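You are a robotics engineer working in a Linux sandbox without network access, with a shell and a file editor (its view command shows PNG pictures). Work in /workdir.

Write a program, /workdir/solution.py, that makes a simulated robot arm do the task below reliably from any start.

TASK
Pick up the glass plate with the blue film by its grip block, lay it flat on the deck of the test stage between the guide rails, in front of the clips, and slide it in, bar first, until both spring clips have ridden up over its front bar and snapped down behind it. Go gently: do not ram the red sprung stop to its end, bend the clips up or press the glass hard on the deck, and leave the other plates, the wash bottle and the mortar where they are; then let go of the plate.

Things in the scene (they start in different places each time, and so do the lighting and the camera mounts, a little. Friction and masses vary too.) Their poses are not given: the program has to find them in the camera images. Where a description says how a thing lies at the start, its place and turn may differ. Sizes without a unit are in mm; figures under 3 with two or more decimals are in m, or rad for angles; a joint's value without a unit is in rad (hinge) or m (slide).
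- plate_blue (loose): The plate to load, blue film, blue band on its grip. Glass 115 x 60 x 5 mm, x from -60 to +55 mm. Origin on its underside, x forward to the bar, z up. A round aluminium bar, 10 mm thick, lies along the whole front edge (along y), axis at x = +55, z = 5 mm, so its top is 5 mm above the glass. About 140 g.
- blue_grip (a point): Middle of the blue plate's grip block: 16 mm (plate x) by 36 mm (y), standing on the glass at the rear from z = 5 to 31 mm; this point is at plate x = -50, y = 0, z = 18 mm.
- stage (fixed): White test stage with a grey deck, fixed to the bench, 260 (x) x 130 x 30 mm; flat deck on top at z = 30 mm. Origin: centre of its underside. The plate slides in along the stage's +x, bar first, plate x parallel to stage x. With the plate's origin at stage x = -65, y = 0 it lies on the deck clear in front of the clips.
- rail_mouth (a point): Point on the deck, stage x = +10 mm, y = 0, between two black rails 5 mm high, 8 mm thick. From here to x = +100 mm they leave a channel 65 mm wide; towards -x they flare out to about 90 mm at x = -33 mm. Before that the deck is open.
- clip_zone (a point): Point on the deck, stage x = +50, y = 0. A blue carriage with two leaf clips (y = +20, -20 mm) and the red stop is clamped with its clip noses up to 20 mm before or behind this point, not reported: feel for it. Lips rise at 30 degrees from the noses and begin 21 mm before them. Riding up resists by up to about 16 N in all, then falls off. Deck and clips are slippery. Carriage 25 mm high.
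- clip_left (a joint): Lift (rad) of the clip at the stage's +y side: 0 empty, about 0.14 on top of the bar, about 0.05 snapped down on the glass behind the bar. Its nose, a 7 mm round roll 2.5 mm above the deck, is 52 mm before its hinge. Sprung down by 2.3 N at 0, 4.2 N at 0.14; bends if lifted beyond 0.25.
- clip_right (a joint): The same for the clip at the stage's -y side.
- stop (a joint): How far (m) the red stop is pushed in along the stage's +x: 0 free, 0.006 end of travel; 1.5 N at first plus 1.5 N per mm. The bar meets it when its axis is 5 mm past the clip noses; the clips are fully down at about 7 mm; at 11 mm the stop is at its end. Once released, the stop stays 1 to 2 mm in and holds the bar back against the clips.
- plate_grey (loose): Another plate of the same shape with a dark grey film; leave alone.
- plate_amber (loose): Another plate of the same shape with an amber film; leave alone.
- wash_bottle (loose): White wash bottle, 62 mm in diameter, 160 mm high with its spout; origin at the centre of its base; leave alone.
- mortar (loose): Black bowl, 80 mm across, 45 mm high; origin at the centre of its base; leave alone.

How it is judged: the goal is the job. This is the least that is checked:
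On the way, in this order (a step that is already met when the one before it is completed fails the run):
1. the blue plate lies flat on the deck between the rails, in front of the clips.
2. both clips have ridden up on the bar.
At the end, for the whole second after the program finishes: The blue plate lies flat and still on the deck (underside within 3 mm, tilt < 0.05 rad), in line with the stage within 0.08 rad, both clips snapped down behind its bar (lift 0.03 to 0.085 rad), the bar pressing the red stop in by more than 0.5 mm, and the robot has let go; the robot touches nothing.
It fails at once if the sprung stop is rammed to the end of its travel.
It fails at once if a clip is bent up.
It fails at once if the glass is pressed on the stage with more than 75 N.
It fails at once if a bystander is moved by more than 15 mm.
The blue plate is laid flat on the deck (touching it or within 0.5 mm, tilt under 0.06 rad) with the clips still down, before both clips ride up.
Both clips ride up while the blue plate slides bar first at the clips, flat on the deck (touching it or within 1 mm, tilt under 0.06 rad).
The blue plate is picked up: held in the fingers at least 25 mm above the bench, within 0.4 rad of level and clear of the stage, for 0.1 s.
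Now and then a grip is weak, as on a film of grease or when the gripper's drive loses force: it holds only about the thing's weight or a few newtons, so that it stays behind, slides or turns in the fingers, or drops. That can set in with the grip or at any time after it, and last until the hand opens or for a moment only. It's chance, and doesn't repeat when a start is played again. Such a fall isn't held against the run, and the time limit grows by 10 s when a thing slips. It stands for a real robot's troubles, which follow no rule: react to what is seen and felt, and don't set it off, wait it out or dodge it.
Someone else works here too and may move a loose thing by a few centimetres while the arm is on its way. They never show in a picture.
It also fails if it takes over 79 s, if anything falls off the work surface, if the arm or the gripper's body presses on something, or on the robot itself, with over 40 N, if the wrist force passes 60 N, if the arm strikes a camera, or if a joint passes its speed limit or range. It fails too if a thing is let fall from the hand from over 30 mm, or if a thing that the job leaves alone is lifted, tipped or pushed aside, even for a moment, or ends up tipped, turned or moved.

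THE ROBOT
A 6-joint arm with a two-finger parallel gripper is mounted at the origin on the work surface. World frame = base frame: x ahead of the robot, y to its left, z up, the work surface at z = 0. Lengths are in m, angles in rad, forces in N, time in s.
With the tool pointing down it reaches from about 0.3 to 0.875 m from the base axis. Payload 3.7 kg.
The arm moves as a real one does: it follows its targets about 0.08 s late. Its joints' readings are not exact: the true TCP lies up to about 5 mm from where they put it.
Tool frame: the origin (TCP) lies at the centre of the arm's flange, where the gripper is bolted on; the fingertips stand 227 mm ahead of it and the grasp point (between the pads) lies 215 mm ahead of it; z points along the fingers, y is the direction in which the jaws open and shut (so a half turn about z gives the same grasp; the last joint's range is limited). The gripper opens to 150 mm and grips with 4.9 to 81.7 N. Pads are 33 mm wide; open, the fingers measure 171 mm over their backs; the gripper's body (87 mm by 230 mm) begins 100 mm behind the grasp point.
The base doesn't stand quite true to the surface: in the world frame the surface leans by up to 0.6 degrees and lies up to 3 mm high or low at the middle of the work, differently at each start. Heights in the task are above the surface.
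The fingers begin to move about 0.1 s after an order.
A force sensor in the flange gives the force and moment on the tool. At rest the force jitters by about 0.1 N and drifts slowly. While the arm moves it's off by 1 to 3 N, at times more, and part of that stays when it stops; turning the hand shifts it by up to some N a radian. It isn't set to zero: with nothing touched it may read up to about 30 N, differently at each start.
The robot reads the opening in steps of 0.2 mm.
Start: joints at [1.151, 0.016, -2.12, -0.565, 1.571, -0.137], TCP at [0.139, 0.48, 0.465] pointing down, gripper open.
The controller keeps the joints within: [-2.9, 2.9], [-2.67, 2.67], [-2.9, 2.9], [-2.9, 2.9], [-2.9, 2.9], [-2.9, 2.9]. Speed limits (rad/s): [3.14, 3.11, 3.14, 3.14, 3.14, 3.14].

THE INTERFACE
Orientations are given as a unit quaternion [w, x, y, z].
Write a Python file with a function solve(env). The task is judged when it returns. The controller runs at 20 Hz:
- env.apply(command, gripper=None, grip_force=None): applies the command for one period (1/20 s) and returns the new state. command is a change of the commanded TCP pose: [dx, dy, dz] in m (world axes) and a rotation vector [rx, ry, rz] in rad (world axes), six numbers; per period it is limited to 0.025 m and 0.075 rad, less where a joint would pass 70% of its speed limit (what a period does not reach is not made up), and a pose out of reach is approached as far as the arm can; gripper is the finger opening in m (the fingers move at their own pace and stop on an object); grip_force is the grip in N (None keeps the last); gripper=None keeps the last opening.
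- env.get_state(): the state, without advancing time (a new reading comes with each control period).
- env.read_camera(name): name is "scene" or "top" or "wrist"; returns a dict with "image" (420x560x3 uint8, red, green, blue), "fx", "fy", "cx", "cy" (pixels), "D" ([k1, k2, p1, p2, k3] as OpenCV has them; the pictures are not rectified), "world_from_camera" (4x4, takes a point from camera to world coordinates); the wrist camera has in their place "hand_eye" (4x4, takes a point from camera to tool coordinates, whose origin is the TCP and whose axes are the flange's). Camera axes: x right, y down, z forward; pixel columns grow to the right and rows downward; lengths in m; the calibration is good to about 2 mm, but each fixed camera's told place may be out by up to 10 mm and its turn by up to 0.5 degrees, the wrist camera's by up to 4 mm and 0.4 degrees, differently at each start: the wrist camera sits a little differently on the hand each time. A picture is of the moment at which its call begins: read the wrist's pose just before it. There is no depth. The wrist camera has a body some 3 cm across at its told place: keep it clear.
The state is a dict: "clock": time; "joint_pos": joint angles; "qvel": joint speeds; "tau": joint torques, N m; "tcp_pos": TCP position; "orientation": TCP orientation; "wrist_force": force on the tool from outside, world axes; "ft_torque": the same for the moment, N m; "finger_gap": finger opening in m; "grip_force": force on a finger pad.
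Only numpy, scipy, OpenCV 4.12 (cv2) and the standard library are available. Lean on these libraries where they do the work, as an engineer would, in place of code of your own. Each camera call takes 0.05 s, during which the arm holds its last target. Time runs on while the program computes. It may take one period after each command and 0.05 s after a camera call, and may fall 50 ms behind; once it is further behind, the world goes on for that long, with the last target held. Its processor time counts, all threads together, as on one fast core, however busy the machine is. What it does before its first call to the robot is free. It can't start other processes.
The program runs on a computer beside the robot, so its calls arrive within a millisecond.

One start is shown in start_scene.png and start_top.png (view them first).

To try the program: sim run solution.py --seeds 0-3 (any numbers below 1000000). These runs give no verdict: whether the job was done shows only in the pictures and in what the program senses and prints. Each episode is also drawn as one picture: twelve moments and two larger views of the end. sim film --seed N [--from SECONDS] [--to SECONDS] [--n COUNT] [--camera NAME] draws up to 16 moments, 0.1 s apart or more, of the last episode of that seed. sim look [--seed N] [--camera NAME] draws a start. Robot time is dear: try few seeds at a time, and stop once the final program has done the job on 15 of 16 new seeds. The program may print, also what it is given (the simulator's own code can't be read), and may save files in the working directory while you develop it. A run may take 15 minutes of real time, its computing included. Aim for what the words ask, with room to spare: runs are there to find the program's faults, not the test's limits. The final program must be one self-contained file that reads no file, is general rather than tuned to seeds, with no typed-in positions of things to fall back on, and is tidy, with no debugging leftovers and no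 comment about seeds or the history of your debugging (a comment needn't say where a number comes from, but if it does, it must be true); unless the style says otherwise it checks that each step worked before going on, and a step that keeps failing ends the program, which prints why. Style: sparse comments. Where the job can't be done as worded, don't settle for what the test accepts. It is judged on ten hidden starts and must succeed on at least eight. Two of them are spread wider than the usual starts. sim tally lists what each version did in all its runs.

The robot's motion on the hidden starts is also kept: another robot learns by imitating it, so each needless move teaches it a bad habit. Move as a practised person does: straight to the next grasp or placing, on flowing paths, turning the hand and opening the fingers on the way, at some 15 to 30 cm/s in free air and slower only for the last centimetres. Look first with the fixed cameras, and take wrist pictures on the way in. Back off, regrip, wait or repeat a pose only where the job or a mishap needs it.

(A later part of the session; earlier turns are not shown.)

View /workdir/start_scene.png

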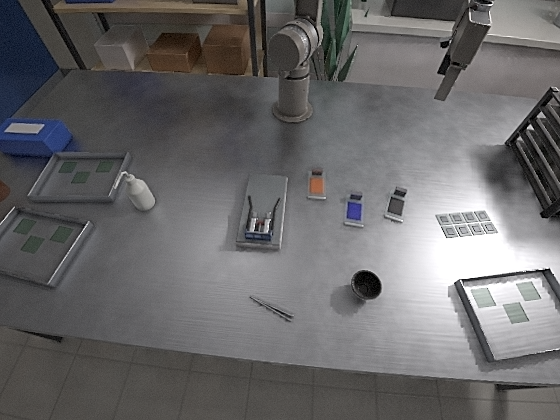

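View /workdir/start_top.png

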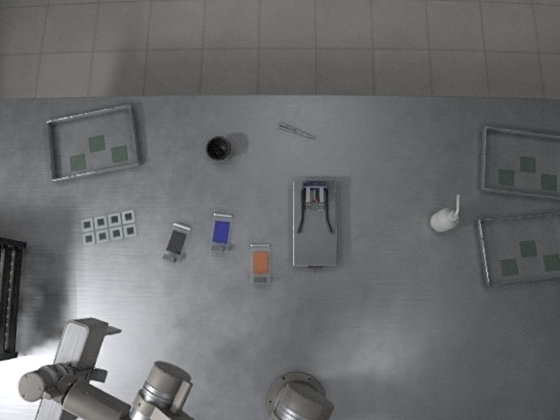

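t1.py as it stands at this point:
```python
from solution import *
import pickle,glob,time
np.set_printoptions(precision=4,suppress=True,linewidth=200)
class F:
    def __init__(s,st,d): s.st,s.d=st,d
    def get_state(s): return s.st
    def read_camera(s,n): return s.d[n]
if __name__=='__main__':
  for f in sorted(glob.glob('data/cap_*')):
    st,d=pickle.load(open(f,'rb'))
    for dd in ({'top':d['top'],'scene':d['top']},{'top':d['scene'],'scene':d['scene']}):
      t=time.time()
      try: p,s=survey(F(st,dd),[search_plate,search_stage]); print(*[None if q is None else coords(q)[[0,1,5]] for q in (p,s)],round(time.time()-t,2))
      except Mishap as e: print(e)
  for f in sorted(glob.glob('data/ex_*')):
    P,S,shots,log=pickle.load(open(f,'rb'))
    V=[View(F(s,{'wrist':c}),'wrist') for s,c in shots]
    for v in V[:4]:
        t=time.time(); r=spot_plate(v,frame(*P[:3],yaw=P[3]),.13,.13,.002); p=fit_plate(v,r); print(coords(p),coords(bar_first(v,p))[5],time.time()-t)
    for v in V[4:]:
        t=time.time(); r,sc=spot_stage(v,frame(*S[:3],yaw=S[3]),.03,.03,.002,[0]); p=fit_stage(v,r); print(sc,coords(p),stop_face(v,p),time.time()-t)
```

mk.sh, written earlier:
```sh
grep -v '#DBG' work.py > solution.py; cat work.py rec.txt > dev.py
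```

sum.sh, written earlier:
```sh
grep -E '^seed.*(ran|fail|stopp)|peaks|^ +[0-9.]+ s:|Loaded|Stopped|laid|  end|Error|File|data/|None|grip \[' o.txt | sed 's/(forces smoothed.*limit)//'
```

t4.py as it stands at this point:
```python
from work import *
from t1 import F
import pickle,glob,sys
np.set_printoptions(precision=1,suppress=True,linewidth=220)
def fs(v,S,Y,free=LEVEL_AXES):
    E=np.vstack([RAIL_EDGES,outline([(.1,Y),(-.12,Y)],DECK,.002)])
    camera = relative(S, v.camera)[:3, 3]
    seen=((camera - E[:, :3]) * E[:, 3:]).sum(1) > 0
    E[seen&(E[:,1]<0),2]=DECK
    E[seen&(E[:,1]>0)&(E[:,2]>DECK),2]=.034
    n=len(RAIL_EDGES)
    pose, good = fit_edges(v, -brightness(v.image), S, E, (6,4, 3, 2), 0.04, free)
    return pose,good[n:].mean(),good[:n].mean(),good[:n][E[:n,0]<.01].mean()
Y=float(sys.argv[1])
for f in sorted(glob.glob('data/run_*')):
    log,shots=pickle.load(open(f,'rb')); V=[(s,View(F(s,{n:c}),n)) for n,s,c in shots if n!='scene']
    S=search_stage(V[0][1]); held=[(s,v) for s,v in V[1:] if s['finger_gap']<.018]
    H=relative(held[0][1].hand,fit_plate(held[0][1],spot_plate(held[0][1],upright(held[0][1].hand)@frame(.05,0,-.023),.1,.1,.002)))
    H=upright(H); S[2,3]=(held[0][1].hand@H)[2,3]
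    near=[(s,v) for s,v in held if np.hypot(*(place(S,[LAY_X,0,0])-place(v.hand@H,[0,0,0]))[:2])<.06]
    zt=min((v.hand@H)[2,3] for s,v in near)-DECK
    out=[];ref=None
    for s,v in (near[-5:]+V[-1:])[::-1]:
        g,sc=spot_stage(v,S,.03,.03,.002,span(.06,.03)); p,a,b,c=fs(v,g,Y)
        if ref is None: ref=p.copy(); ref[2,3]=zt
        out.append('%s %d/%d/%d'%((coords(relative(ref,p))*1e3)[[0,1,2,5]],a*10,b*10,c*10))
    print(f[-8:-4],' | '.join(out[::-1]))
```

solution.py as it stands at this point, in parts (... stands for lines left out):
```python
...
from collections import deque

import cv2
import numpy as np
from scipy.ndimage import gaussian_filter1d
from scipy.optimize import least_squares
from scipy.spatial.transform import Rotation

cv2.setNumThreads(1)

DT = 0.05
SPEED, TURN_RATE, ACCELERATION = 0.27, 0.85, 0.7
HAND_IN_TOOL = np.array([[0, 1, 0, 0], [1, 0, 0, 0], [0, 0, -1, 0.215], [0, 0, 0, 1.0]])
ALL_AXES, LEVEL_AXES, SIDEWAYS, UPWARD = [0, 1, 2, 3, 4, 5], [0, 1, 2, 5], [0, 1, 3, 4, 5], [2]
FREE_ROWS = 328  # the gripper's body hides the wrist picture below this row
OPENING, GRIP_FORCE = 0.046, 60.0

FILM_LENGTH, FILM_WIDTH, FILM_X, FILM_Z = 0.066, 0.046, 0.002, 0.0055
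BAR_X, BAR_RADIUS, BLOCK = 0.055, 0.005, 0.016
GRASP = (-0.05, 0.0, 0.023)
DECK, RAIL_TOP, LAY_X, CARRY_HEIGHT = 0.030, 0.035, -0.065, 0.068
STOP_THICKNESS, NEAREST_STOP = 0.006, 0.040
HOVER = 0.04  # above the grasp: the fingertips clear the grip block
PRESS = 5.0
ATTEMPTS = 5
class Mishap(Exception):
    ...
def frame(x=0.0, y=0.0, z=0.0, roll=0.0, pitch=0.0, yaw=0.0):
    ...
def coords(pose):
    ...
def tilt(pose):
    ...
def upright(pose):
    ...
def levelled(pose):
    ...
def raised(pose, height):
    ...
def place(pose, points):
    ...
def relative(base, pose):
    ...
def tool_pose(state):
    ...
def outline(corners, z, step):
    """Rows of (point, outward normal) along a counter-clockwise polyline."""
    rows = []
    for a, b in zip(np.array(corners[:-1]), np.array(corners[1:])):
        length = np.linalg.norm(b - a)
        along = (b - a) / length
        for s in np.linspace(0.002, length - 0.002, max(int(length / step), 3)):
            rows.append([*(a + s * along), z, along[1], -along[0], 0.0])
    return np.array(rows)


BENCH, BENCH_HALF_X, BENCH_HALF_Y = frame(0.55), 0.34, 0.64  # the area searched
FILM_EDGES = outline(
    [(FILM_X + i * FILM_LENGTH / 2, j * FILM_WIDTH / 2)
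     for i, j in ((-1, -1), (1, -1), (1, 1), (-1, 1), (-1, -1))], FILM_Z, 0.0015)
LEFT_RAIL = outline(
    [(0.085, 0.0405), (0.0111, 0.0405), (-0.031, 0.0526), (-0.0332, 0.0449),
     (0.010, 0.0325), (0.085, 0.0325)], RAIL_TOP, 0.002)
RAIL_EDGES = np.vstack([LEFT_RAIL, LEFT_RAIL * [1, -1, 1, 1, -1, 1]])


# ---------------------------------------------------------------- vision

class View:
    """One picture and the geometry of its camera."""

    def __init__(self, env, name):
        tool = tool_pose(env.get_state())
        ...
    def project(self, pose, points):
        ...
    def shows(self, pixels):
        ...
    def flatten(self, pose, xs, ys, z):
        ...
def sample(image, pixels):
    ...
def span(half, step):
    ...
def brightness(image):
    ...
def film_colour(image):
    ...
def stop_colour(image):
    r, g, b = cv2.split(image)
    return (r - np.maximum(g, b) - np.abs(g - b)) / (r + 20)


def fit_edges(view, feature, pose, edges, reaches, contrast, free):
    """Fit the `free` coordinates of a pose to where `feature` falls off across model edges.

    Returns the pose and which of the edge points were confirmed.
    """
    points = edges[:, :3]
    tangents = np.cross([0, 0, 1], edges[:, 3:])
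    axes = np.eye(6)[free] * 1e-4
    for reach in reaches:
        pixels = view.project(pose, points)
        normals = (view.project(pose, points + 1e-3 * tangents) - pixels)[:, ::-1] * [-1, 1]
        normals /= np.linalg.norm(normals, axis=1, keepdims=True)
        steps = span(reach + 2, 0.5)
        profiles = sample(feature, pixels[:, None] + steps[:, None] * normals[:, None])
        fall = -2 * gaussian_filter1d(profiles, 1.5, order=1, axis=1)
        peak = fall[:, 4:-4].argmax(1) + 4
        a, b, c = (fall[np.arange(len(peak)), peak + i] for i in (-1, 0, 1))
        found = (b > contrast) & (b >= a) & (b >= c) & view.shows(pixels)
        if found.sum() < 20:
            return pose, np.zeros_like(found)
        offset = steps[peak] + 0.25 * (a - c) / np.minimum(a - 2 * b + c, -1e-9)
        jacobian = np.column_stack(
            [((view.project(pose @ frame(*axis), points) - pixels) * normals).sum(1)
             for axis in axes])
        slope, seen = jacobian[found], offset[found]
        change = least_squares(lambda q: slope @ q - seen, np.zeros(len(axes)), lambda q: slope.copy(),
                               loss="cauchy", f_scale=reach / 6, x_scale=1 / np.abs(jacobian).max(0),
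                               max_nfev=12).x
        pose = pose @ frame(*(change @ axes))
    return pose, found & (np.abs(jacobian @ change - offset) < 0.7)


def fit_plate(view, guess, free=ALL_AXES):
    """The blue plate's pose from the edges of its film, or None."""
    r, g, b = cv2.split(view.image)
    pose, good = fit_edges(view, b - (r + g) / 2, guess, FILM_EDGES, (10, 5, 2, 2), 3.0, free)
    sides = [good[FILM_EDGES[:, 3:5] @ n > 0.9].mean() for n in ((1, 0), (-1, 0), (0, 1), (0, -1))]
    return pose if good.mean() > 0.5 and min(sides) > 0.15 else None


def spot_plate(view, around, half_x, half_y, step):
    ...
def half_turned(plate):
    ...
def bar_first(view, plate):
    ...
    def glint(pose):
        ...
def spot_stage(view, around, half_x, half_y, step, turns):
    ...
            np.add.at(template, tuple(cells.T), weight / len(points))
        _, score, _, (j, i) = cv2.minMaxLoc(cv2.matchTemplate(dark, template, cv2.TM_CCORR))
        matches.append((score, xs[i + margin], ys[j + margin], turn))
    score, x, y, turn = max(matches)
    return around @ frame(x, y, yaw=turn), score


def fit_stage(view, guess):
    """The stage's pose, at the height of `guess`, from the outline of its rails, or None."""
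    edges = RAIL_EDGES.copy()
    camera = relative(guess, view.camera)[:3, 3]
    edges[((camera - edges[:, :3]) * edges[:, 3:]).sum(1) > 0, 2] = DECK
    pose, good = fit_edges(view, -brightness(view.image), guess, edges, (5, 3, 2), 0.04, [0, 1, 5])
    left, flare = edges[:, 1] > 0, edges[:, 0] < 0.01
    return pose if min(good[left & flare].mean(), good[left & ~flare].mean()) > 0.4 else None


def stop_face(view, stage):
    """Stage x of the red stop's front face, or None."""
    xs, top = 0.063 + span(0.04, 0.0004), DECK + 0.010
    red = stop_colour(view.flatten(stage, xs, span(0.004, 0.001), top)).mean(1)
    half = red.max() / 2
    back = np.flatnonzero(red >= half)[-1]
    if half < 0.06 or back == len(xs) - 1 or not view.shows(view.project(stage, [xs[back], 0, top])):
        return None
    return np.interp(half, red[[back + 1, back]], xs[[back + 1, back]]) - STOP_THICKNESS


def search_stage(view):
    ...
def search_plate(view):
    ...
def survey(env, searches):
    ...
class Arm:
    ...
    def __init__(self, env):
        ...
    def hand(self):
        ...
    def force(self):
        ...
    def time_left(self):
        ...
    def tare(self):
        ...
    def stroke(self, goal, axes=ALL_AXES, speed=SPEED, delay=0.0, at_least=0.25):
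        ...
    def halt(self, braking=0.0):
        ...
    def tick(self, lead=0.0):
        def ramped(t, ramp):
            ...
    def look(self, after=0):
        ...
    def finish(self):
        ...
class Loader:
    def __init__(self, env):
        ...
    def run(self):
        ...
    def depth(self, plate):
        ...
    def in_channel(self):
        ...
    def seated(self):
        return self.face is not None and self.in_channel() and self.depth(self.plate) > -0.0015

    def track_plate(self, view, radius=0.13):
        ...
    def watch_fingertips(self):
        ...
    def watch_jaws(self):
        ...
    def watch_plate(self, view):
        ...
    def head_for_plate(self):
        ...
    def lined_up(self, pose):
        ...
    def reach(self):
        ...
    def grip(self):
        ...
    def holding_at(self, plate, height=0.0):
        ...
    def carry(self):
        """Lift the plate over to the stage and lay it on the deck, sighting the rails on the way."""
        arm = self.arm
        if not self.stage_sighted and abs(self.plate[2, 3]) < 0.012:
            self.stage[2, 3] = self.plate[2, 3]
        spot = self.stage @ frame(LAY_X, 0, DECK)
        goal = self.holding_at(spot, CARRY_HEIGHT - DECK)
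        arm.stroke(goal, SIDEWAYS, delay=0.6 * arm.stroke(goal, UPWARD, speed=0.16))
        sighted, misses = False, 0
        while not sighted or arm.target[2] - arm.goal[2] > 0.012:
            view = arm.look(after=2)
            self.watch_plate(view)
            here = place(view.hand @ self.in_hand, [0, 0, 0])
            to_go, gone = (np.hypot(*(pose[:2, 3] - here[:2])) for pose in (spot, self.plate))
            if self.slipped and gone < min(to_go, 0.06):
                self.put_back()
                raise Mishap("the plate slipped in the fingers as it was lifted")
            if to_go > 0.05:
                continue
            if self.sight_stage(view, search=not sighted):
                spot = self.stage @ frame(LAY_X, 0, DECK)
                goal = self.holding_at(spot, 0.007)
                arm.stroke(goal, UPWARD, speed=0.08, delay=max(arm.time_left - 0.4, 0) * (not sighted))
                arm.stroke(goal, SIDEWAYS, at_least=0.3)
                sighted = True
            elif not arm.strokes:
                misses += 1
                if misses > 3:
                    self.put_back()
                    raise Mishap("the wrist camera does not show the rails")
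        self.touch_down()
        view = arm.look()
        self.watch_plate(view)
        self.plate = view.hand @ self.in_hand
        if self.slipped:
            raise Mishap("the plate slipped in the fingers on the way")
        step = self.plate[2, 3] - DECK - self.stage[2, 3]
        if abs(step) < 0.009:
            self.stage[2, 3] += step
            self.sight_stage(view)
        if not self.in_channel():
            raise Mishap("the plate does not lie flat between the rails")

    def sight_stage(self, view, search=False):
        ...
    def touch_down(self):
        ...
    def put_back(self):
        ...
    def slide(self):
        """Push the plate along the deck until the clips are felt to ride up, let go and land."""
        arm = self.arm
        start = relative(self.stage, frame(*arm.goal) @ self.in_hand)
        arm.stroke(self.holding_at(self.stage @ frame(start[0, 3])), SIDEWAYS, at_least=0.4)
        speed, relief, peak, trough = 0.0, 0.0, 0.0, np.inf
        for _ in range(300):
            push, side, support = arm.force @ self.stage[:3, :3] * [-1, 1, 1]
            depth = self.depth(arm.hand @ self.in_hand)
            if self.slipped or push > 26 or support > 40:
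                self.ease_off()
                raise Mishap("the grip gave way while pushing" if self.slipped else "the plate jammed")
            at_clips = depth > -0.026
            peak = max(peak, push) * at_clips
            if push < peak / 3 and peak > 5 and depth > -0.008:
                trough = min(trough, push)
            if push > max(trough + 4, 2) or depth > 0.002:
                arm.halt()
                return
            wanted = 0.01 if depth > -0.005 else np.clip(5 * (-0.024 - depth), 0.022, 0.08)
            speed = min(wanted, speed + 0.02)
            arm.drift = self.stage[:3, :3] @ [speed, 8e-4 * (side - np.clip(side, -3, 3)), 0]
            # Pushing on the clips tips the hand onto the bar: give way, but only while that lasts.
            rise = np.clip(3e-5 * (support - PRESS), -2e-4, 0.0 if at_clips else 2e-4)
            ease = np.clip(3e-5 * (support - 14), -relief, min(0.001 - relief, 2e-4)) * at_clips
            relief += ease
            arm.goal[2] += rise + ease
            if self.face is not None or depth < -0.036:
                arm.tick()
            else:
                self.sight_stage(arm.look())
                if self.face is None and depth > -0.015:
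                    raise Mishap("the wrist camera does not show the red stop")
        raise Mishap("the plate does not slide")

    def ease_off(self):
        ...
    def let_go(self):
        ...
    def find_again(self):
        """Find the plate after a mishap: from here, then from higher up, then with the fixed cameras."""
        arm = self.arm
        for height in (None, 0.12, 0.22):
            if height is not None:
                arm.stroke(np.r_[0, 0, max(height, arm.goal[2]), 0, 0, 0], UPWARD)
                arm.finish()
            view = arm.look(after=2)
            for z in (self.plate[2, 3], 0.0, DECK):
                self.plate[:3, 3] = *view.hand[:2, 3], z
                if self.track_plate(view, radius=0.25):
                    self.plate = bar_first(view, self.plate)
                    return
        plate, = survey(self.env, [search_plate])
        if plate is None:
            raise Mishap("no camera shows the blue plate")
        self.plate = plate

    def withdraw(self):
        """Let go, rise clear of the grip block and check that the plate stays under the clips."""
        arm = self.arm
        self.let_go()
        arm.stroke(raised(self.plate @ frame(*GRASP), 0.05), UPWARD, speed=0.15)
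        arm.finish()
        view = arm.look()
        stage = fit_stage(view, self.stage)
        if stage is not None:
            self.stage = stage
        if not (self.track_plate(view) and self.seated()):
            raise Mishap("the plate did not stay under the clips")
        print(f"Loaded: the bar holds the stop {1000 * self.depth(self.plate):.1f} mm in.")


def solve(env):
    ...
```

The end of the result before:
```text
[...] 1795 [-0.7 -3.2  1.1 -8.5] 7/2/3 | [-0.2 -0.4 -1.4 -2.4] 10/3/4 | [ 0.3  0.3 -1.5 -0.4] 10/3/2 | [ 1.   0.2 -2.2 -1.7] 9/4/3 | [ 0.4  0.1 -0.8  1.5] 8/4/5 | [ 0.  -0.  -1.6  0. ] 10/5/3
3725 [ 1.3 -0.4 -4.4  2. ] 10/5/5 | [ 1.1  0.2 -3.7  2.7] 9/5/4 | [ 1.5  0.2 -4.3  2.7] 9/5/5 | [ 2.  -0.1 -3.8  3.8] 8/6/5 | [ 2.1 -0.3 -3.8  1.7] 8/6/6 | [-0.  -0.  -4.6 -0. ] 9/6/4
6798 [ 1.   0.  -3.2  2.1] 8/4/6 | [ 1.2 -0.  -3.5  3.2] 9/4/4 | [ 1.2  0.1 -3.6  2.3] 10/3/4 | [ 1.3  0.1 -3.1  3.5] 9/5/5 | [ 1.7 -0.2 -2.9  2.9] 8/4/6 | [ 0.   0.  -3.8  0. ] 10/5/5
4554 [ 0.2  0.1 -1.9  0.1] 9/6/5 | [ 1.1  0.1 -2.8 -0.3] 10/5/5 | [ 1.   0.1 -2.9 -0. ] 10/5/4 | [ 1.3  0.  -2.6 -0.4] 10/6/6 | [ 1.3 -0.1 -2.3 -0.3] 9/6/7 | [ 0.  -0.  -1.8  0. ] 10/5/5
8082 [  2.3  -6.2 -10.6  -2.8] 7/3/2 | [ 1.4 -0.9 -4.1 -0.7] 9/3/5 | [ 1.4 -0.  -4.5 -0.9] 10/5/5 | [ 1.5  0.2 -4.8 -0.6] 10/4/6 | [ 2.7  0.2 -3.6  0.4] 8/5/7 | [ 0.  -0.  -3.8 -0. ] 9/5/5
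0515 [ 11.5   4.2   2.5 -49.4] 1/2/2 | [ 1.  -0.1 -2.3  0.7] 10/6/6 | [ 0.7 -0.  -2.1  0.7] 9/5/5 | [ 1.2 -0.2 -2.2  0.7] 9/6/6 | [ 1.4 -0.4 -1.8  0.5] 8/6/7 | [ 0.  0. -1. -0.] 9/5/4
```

```bash
cd /workdir; python3 - <<'E'
s=open('work.py').read()
def rep(a,b):
    global s
    assert s.count(a)==1,a
    s=s.replace(a,b)
a=s.index('LEFT_RAIL = outline'); b=s.index('# ---------------------------------------------------------------- vision')
s=s[:a]+'''# The stage's left side passes under the wrist camera, unhidden by the plate and with little parallax.
DECK_EDGE = outline([(0.1, 0.063), (-0.12, 0.063)], DECK, 0.003)
RAIL_EDGE = outline([(0.085, 0.0405), (0.0111, 0.0405)], RAIL_TOP - 0.001, 0.003)
FLARE_EDGE = outline([(0.0111, 0.0405), (-0.031, 0.0526), (-0.0332, 0.0449)], RAIL_TOP - 0.001, 0.0012)


'''+s[b:]
a=s.index('def fit_stage'); b=s.index('def stop_face')
s=s[:a]+'''def fit_stage(view, guess):
    """The stage's pose, at the height of `guess`, from its deck's edge and left rail, or None."""
    dark = -brightness(view.image)
    straight = np.vstack([DECK_EDGE, RAIL_EDGE])
    pose, _ = fit_edges(view, dark, guess, straight, (5, 3), 0.04, [1, 5])
    shifts = span(0.03, 0.001)
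    points = FLARE_EDGE[:, :3] + shifts[:, None, None] * [1, 0, 0]
    inside, outside = (sample(dark, view.project(pose, points + side * FLARE_EDGE[:, 3:]))
                       for side in (-0.001, 0.001))
    pose = pose @ frame(shifts[np.minimum(inside - outside, 0.4).mean(1).argmax()])
    pose, good = fit_edges(view, dark, pose, np.vstack([straight, FLARE_EDGE]), (2, 2), 0.04, [0, 1, 5])
    parts = np.split(good, [len(DECK_EDGE), len(straight)])
    print('   parts', [round(p.mean(), 1) for p in parts]) if DEBUG else 0 #DBG
    return pose if min(part.mean() for part in parts) > 0.45 else None


'''+s[b:]
rep("cv2.setNumThreads(1)\n","cv2.setNumThreads(1)\nDEBUG=0 #DBG\n")
open('work.py','w').write(s)
E
cat > t4.py <<'E'
from work import *
from t1 import F
import pickle,glob,sys
np.set_printoptions(precision=1,suppress=True,linewidth=220)
RR=outline([(-.031,-.0526),(.0111,-.0405),(.085,-.0405)],RAIL_TOP,.002)
for f in sorted(glob.glob('data/run_*')):
    log,shots=pickle.load(open(f,'rb')); V=[(s,View(F(s,{n:c}),n)) for n,s,c in shots if n!='scene']
    S=search_stage(V[0][1]); held=[(s,v) for s,v in V[1:] if s['finger_gap']<.018]
    H=relative(held[0][1].hand,fit_plate(held[0][1],spot_plate(held[0][1],upright(held[0][1].hand)@frame(.05,0,-.023),.1,.1,.002)))
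    H=upright(H); S[2,3]=(held[0][1].hand@H)[2,3]
    near=[(s,v) for s,v in held if np.hypot(*(place(S,[LAY_X,0,0])-place(v.hand@H,[0,0,0]))[:2])<.075]
    zs=[(v.hand@H)[2,3] for s,v in near]; k=int(np.argmin(np.round(zs,3))); zt=zs[k]-DECK-.0007
    v=near[k][1]; S2=S.copy(); S2[2,3]=zt; ref=fit_stage(v,spot_stage(v,S2,.03,.03,.002,span(.06,.03))[0])
    if ref is None: print(f,'NOREF'); continue
    r,_=fit_edges(v,-brightness(v.image),ref,RR,(4,2),.04,[1])
    out=[]
    for s,v in near[max(k-6,0):k]+V[-1:]:
        g,sc=spot_stage(v,S,.03,.03,.002,span(.06,.03)); p=fit_stage(v,g)
        out.append('%d:'%(1e3*relative(ref,v.hand)[1,3])+('--' if p is None else '%s'%((coords(relative(ref,p))*1e3)[[0,1,5]])))
    print(f[-8:-4],'dz %.1f R %.1f'%(1e3*(zt-S[2,3]),1e3*relative(ref,r)[1,3]),' '.join(out))
E
python3 t4.py
```

```text
0966 dz -1.7 R -0.3 70:-- 24:-- 4:[-1.1  0.7  1.3] 0:[-1.4  0.9  0.2] 0:[-1.2  0.7 -1.8] 0:[-0.7  0.3  0.2]
4153 dz -1.8 R -0.7 40:-- 0:[-0.6  0.2 -0.2] -10:[-0.4  0.2 -0.1] 0:[-0.6  0.2  0.9] -1:--
3407 dz 0.3 R -0.4 72:-- 32:[-1.9  0.7 -0.1] 15:[-1.   0.4 -0. ] 0:[ 0.1  0.1 -0.4] 0:[-0.2 -0.2 -1.7]
6716 dz 0.3 R 0.1 29:[-0.1  0.1  2.1] 0:[-0.1  0.1  0.4] 0:[ 0.   0.  -0.4] -1:[ 0.4 -0.5  1.7]
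4246 dz -3.1 R -0.3 35:[-1.  -0.2  1.4] 8:[-0.6  0.1  0.9] 3:[-0.6  0.3  2.7] 1:[-1.2  0.4 -1.2] 0:[-1.   0.2 -0.9] 0:[-0.5  0.3 -1. ]
2129 dz -3.0 R 0.9 45:-- 5:[-1.1  0.4  1.9] -7:[-1.   0.5  3.1] -5:[-1.1  0.4  0.4] 0:[-0.9  0.3  1.3] -1:[-1.   0.3  1.3] -2:[-2.   0.6  1. ]
0974 dz -2.2 R -0.5 30:[-0.2  0.3  4.4] 0:[-0.4  0.1  2. ] -1:[-0.4  0.2  3.7] 0:[ 0.1 -0.4  1.5]
9709 dz -1.0 R 0.1 47:-- 7:[-0.3  0.1  1.4] -6:[-0.2  0.1  0.2] -5:[-0.2  0.1  0.5] 0:[-0.3  0.1  1.1] -1:[ 0.7 -0.5 -0.1]
0084 dz -0.9 R -0.8 41:-- 3:[-0.3 -0.1  4.2] -6:[0.  0.4 3.1] 0:[-0.1  0.3  4.3] -1:[-1.5  0.1 -0.5]
8753 dz -2.1 R 0.3 33:-- 6:[-0.7  0.4 -0.2] 0:[-0.7  0.2 -2.1] 0:[-0.7  0.1 -1.4] 0:[ 0.5 -0.3 -0.1]
data/run_1799214994587886802.pkl NOREF
6975 dz 1.1 R -0.9 23:-- 1:[ 0.3 -0.6 -1.6] 0:[ 0.2  0.  -0.2] 0:[0.6 0.1 0.3] 0:[-0.1  0.1 -1.5] 0:[ 0.2 -0.4 -0.2]
data/run_1799214995795983518.pkl NOREF
7770 dz -3.1 R 1.1 45:-- 5:-- -6:[-1.   0.6  2.9] -4:[-1.1  0.5 -0.1] 3:[-1.   0.5  2.7] 2:[-1.8  0.7  1.1]
6166 dz -1.4 R 0.0 47:-- 7:[-0.5  0.2  1.1] -6:[-0.4  0.2  0.1] -5:[-0.4  0.2  0.3] 0:[-0.5  0.2  0.9] 0:[ 0.6 -0.4  1.4]
1795 dz 1.0 R -0.9 23:-- 1:[ 0.3 -0.6 -3.5] 0:[ 0.6  0.1 -1.5] -1:[ 0.2  0.  -2.1] 0:[ 0.2 -0.4  0.1]
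3725 dz 1.6 R 0.8 36:-- 4:-- -2:[-0.6  0.5  3.8] -3:[-0.6  0.5  3.5] -2:[ 0.7 -0.1 -0.9] 0:--
data/run_1799215109848916798.pkl NOREF
data/run_1799215120739404554.pkl NOREF
data/run_1799215131927478082.pkl NOREF
0515 dz 0.4 R -0.2 6:-- 75:-- 31:-- 9:-- 5:-- 0:-- 0:[-1.   0.4  2. ]
```

```bash
cd /workdir; cat > t5.py <<'E'
import work
from work import *
from t1 import F
import pickle,glob,sys
work.DEBUG=1; ims=[]
for key in '6802 3518 6798 4554 8082 0515 3725 4153'.split():
    f=glob.glob(f'data/run_*{key}.pkl')[0]
    log,shots=pickle.load(open(f,'rb')); V=[(s,View(F(s,{n:c}),n)) for n,s,c in shots if n!='scene']
    S=search_stage(V[0][1]); v=V[-2][1] if key not in('3725','4153') else V[-1][1]; S[2,3]=V[-2][1].hand[2,3]-.053
    g=spot_stage(v,S,.03,.03,.002,span(.06,.03))[0]; print(key); p=fit_stage(v,g)
    ims.append(v.flatten(g,span(.07,.00025)+.02,span(.025,.00025)+.048,.034).transpose(1,0,2)[::-1,:,::-1]*1.6)
cv2.imwrite('a.png',np.vstack([np.hstack(ims[i:i+2]) for i in range(0,8,2)]).clip(0,255).astype('u1'))
E
python3 t5.py
```

View /workdir/a.png

```text
6802
   parts [np.float64(0.8), np.float64(0.2), np.float64(0.8)]
3518
   parts [np.float64(0.9), np.float64(0.0), np.float64(0.9)]
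6798
   parts [np.float64(0.9), np.float64(0.5), np.float64(1.0)]
4554
   parts [np.float64(0.9), np.float64(0.1), np.float64(0.8)]
8082
   parts [np.float64(0.8), np.float64(0.2), np.float64(1.0)]
0515
   parts [np.float64(0.7), np.float64(0.5), np.float64(1.0)]
3725
   parts [np.float64(1.0), np.float64(0.2), np.float64(0.8)]
4153
   parts [np.float64(1.0), np.float64(0.0), np.float64(0.8)]
```

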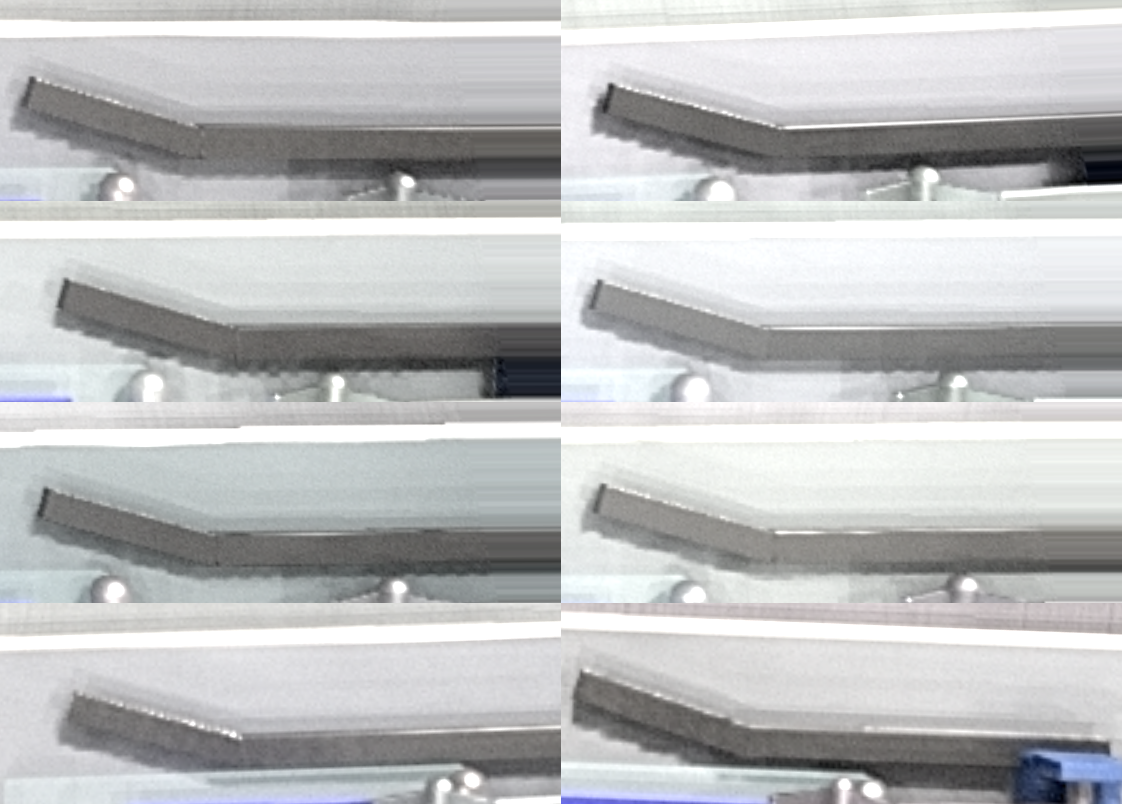

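```bash
cd /workdir; python3 - <<'E'
s=open('work.py').read()
def rep(a,b):
    global s
    assert s.count(a)==1,a
    s=s.replace(a,b)
rep("Returns the pose and which of the edge points were confirmed.","Returns the pose and each edge point's remaining error in pixels (infinite if not found).")
rep("return pose, np.zeros_like(found)","return pose, np.full(len(edges), np.inf)")
rep("return pose, found & (np.abs(jacobian @ change - offset) < 0.7)","return pose, np.where(found, np.abs(jacobian @ change - offset), np.inf)")
rep('''    pose, good = fit_edges(view, b - (r + g) / 2, guess, FILM_EDGES, (10, 5, 2, 2), 3.0, free)
''','''    pose, errors = fit_edges(view, b - (r + g) / 2, guess, FILM_EDGES, (10, 5, 2, 2), 3.0, free)
    good = errors < 0.7
''')
rep('''    pose, good = fit_edges(view, dark, pose, np.vstack([straight, FLARE_EDGE]), (2, 2), 0.04, [0, 1, 5])
    parts = np.split(good,''','''    pose, errors = fit_edges(view, dark, pose, np.vstack([straight, FLARE_EDGE]), (3, 3), 0.04, [0, 1, 5])
    parts = np.split(errors < 1.6,''')
rep("straight, (5, 3), 0.04","straight, (8, 4), 0.04")
rep("RAIL_EDGE = outline([(0.085, 0.0405), (0.0111, 0.0405)], RAIL_TOP - 0.001","RAIL_EDGE = outline([(0.085, 0.0405), (0.0111, 0.0405)], RAIL_TOP")
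rep("(-0.0332, 0.0449)], RAIL_TOP - 0.001","(-0.0332, 0.0449)], RAIL_TOP")
open('work.py','w').write(s)
E
python3 t4.py
```

```text
0966 dz -1.7 R -0.3 70:-- 24:-- 4:[-1.4  0.7  1. ] 0:[-1.7  0.9  0.2] 0:[-1.5  0.7 -1.4] 0:[-0.6  0.3  0.3]
4153 dz -1.8 R -0.7 40:-- 0:[-0.5  0.3  0.3] -10:[-0.3  0.2  0.2] 0:[-0.6  0.2  1.2] -1:[-0.2 -0.1 -1.5]
3407 dz 0.3 R -0.3 72:-- 32:[-2.   0.7  0.2] 15:[-0.9  0.5  0.2] 0:[ 0.   0.1 -0.2] 0:[-0.6 -0.2 -1.8]
6716 dz 0.3 R 0.0 29:[-0.2  0.1  1.8] 0:[-0.1  0.1  0.3] 0:[ 0.   0.  -0.6] -1:[ 0.7 -0.5  1.2]
4246 dz -3.1 R -0.3 35:[-0.8 -0.2  1.8] 8:[-0.4  0.1  0.7] 3:[-0.5  0.3  2.4] 1:[-1.2  0.4 -1.5] 0:[-1.   0.2 -1. ] 0:[ 0.6  0.3 -1.1]
2129 dz -3.0 R 0.7 45:-- 5:[-1.   0.4  2.2] -6:[-0.9  0.4  1.6] -5:[-1.   0.4 -0.2] 0:[-0.8  0.3  0.8] -1:[-0.9  0.3  0.9] -2:[-1.   0.4 -0. ]
0974 dz -2.2 R -0.6 30:[0.  0.3 4.2] 0:[-0.3  0.1  1.9] -1:[-0.4  0.2  4.6] 0:[ 0.5 -0.5  1.3]
9709 dz -1.0 R -0.0 47:-- 7:[-0.3  0.1  1.4] -6:[-0.2  0.  -0.2] -5:[-0.2  0.1  0.6] 0:[-0.3  0.1  0.7] -1:[ 1.1 -0.5 -0.3]
0084 dz -0.9 R -0.8 41:[-0.3  0.   9.1] 3:[-0.2 -0.1  3.9] -6:[0.1 0.4 2.6] 0:[-0.1  0.3  3.7] -1:[-0.7  0.1 -0.1]
8753 dz -2.1 R 0.2 33:[-0.7  0.7  0.3] 6:[-0.7  0.4 -0.1] 0:[-0.7  0.2 -1.6] 0:[-0.6  0.2 -0.8] 0:[ 0.8 -0.3  0.1]
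6802 dz 0.9 R -0.2 36:-- 4:[ 0.3 -0.4 -2. ] -2:[-0.7  0.5  0.7] -1:[ 0.4 -0.1 -1.9] 0:[-0.6  0.3  3.2] -1:[-1.4  0.1 -1.2]
6975 dz 1.1 R -1.0 23:[-0.2 -3.8 -8.8] 1:[ 0.3 -0.6 -1.7] 0:[ 0.3 -0.  -0.4] 0:[0.7 0.1 0.3] 0:[ 0.   0.1 -1.5] 0:[ 0.5 -0.4 -0.7]
3518 dz 0.6 R 0.1 81:-- 32:[-1.6 -0.1 -1.9] 4:[-0.6  0.1 -0.9] -2:[-0.4  0.1 -2.7] -1:[ 0.2 -0.  -1.9] -1:[-0.7  0.2 -0.5]
7770 dz -3.1 R 0.9 45:-- 5:[-1.1  0.5  2.9] -6:[-0.9  0.5  1.9] -4:[-1.   0.4 -0.3] 3:[-1.   0.5  1.9] 2:[-0.9  0.5  0.1]
6166 dz -1.4 R -0.1 47:-- 7:[-0.4  0.2  1.1] -6:[-0.3  0.1 -0.2] -5:[-0.3  0.2  0.6] 0:[-0.5  0.2  0.7] 0:[ 1.  -0.4  1.1]
1795 dz 1.0 R -0.9 23:[-0.4 -3.8 -9.9] 1:[ 0.3 -0.6 -2.5] 0:[ 0.7  0.1 -1. ] -1:[ 0.2  0.  -1.4] 0:[ 0.5 -0.3  0.9]
3725 dz 1.6 R 0.7 36:-- 4:[ 0.3 -0.3 -0.3] -2:[-0.   0.4  2.4] -3:[0.2 0.4 2.1] -2:[ 0.6 -0.1 -0.5] 0:[-2.1  0.4 -0.8]
6798 dz -1.1 R 0.0 65:-- 21:[-0.1  0.5 -0.5] 4:[-0.   0.3  0.7] 4:[-0.2  0.3 -0.7] 1:[-0.3  0.3  0.2] 1:[-0.8  0.2 -3.3]
4554 dz 1.3 R 0.2 54:-- 10:[-0.8  0.1  0.5] -8:[0.2 0.1 0.5] -7:[-0.3  0.2  0.8] 0:[-0.9  0.2  1.2] 0:[-0.8  0.1  1.9]
8082 dz -3.4 R 0.3 0:[-1.  0.  0.] 0:[-1.  0.  0.] 27:-- 1:[-0.8 -0.9 -0.1] 0:[-1.3 -0.1 -1.4] 0:[-1.6  0.3 -0.1] 1:[-0.8 -0.   0.1]
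0515 dz 0.4 R -0.3 6:[-0.9  0.4  1.4] 75:-- 31:-- 9:[-1.1  0.4  1.8] 5:[-0.8  0.5  1.7] 0:[-0.2  0.3  1.5] 0:[-0.6  0.4  1.4]
```

```bash
cd /workdir; python3 - <<'E'
s=open('work.py').read()
def rep(a,b):
    global s
    assert s.count(a)==1,a
    s=s.replace(a,b)
rep("search=not sighted","search=True")
rep("self.depth(self.plate) > -0.0015","self.depth(self.plate) > -0.0025")
rep("depth > 0.002:","depth > 0.0028:")
rep('''        stage = fit_stage(view, self.stage)
        if stage is not None:
            self.stage = stage
        if not (self.track_plate(view) and self.seated()):
''','''        f0 = self.stage[:3, 3] @ self.stage[:3, 0] + self.face; s0 = self.stage #DBG
        self.sight_stage(view)
        if not (self.track_plate(view) and self.seated()):
''')
rep("stop_face(view, self.stage) - self.face) #DBG","self.depth(self.plate), self.stage[:3, 3] @ s0[:3, 0] + self.face - f0) #DBG")
rep('''print(f"Loaded: the bar holds the stop {1000 * self.depth(self.plate):.1f} mm in.")''','''print("Loaded: the plate lies on the deck with its bar against the stop.")''')
rep('''            view = arm.look(after=2)
            self.watch_plate(view)
''','''            view = arm.look(after=1 if arm.time_left < 0.8 else 2)
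            self.watch_plate(view)
''')
open('work.py','w').write(s)
E
cat > prof.sh <<'E'
awk '/^seed.*ran/{printf "\n%s ",$2; on=0; pk=0; ms=0; mn=99} / z /{ if(!on&&$2>5&&$1>-30){on=1;printf "onset %s ",$1}; if($2>pk)pk=$2; if($4>ms)ms=$4; if(on&&$4<mn)mn=$4; if($3*$3>sd*sd)sd=$3; last=$1" push "$2} /  end/{printf "last %s peak %s support %s..%s side %s",last,pk,mn,ms,sd; sd=0}' o.txt; echo
E
sh mk.sh; sim run dev.py --seeds 5,6,13,14,15,17,18,19 > o.txt; sh sum.sh; sh prof.sh
```

```text
seed 5: ran (10.95 s)
  peaks : {'wrist_N': 23.68, 'joint_speed': 0.23}
      grip [ 0.0525 -0.0007 -0.0225  0.0079  0.0052 -0.0063] 0.015753 59.91953372955322
      laid [-0.0641  0.0008  0.0276  0.002  -0.0028  0.0001] [-2.1956  0.385  11.9868]
      end [-0.0114  0.0005  0.0285  0.      0.     -0.0017] 7.733718338405471e-06 0.0022864359313524707
    Loaded: the plate lies on the deck with its bar against the stop.
    data/run_1799215265142039362.pkl
seed 6: ran (11.75 s)
  peaks : {'wrist_N': 20.59, 'joint_speed': 0.24}
      grip [ 0.0524  0.0002 -0.022  -0.0014  0.003   0.0007] 0.015753 59.90288972854614
      laid [-0.064   0.0002  0.0297  0.001  -0.0032  0.0001] [-1.6513 -0.0029 11.9196]
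      stage 6.9 (array([ 0.5945, -0.0459,  0.0028,  0.    ,  0.    , -0.0651]), None)
      end [0.023  0.0008 0.0279 0.     0.     0.0024] 0.0006621024856158786 0.0018566438758705894
    Loaded: the plate lies on the deck with its bar against the stop.
    data/run_1799215266813594527.pkl
seed 13: ran (11.25 s)
  peaks : {'wrist_N': 23.7, 'joint_speed': 0.21}; upsets: ['plate_blue was moved 32 mm at 1.7 s']
      grip [ 0.0537 -0.0004 -0.022   0.0114 -0.0027  0.0001] 0.015753 59.91550147533417
      stage 5.5 None
      laid [-0.0643  0.0005  0.0296  0.0014 -0.0022  0.0001] [-1.0588 -0.1708  8.6814]
      end [-0.0106  0.0006  0.0281  0.      0.     -0.0006] 0.0008453002057985728 0.0014439274688432535
    Loaded: the plate lies on the deck with its bar against the stop.
    data/run_1799215265927483550.pkl
seed 14: ran (11.45 s)
  peaks : {'wrist_N': 19.81, 'joint_speed': 0.43}
      grip [ 0.0522 -0.0002 -0.0229  0.0068 -0.0043 -0.0011] 0.015753 59.99371290206909
      stage 5.55 None
      laid [-0.0641 -0.0006  0.0309 -0.0013 -0.003   0.    ] [-2.4745  1.39   13.3142]
      end [ 0.0112 -0.      0.0301  0.      0.      0.0009] -4.9572627121421964e-05 0.0005276885856062563
    Loaded: the plate lies on the deck with its bar against the stop.
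    data/run_1799215263809842929.pkl
seed 15: ran (11.85 s)
  peaks : {'wrist_N': 12.19, 'joint_speed': 0.27}
      grip [ 0.0475 -0.0004 -0.0218  0.0087 -0.0017 -0.0009] 0.015753 59.9844753742218
      stage 5.55 None
      laid [-0.0646  0.0001  0.026   0.0004 -0.0012 -0.    ] [-0.0434 -0.2543  4.1621]
      end [ 0.009  -0.      0.0296  0.      0.     -0.0013] 0.00033866290214389083 0.000979014762946373
    Loaded: the plate lies on the deck with its bar against the stop.
    data/run_1799215282683570258.pkl
seed 17: ran (10.75 s)
  peaks : {'wrist_N': 12.44, 'joint_speed': 0.27}
      grip [ 0.051  -0.0009 -0.0236  0.0019 -0.007  -0.0032] 0.015753 59.989187121391296
      laid [-0.0644  0.0004  0.0285  0.0015 -0.0017  0.    ] [-0.5905  0.1425  4.3763]
      end [-0.0067  0.0003  0.0296  0.      0.     -0.0035] 6.182760838358697e-05 0.0008668305340362448
    Loaded: the plate lies on the deck with its bar against the stop.
    data/run_1799215279119005112.pkl
seed 18: ran (11.5 s)
  peaks : {'wrist_N': 23.55, 'joint_speed': 0.25}; upsets: ['plate_blue was moved 35 mm at 1.5 s']
      grip [ 0.0521 -0.001  -0.0231  0.0032 -0.005  -0.0046] 0.015753 59.99820113182068
      stage 5.3 None
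      laid [-0.0646  0.0006  0.0271  0.0018 -0.0012  0.0001] [ 0.9504 -0.22    4.1097]
      stage 7.0 (array([ 0.4979, -0.0547, -0.0003,  0.    ,  0.    , -0.2498]), None)
      end [0.0244 0.0008 0.032  0.     0.     0.0057] -0.000887007029012496 -0.0003193200270834584
    Loaded: the plate lies on the deck with its bar against the stop.
    data/run_1799215287643877070.pkl
seed 19: ran (14.8 s)
  peaks : {'wrist_N': 22.97, 'joint_speed': 0.4}
      grip [ 0.0495 -0.0008 -0.0232  0.0192 -0.0114 -0.0019] 0.015753 59.929566979408264
      laid [-0.064   0.0004  0.0284  0.0008 -0.0033 -0.0006] [-3.044   1.1675 15.0023]
    7.3 s: the plate slipped in the fingers on the way
      grip [ 0.0495 -0.0011 -0.0227  0.0122 -0.0062 -0.0012] 0.015753 59.953317046165466
      end [-0.0038  0.0006  0.0276  0.      0.     -0.0087] 0.0008176487751074962 0.0018445528574454473
    Loaded: the plate lies on the deck with its bar against the stop.
    data/run_1799215294226650755.pkl

5: onset -19.4 last 2.4 push 3.5 peak 17.7 support 4.3..18.7 side 1.4
6: onset -19.1 last 2.7 push 2.1 peak 13.4 support 1.6..17.8 side -1.4
13: onset -19.6 last 2.1 push 2.9 peak 16.8 support 3.7..18.6 side -1.2
14: onset -21.2 last 0.5 push 4.6 peak 14.1 support 4.4..16.9 side 1.9
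15: onset -20.0 last 1.9 push 7.4 peak 11.6 support -7.5..8.8 side -0.8
17: onset -20.7 last 0.9 push 2.4 peak 12.6 support -3.0..5.4 side 0.7
18: onset -22.5 last -0.8 push 6.0 peak 16.6 support 5.1..20.9 side -1.1
19: onset -18.5 last 3.0 push 5.1 peak 15.6 support 4.6..17.9 side 1.1
```

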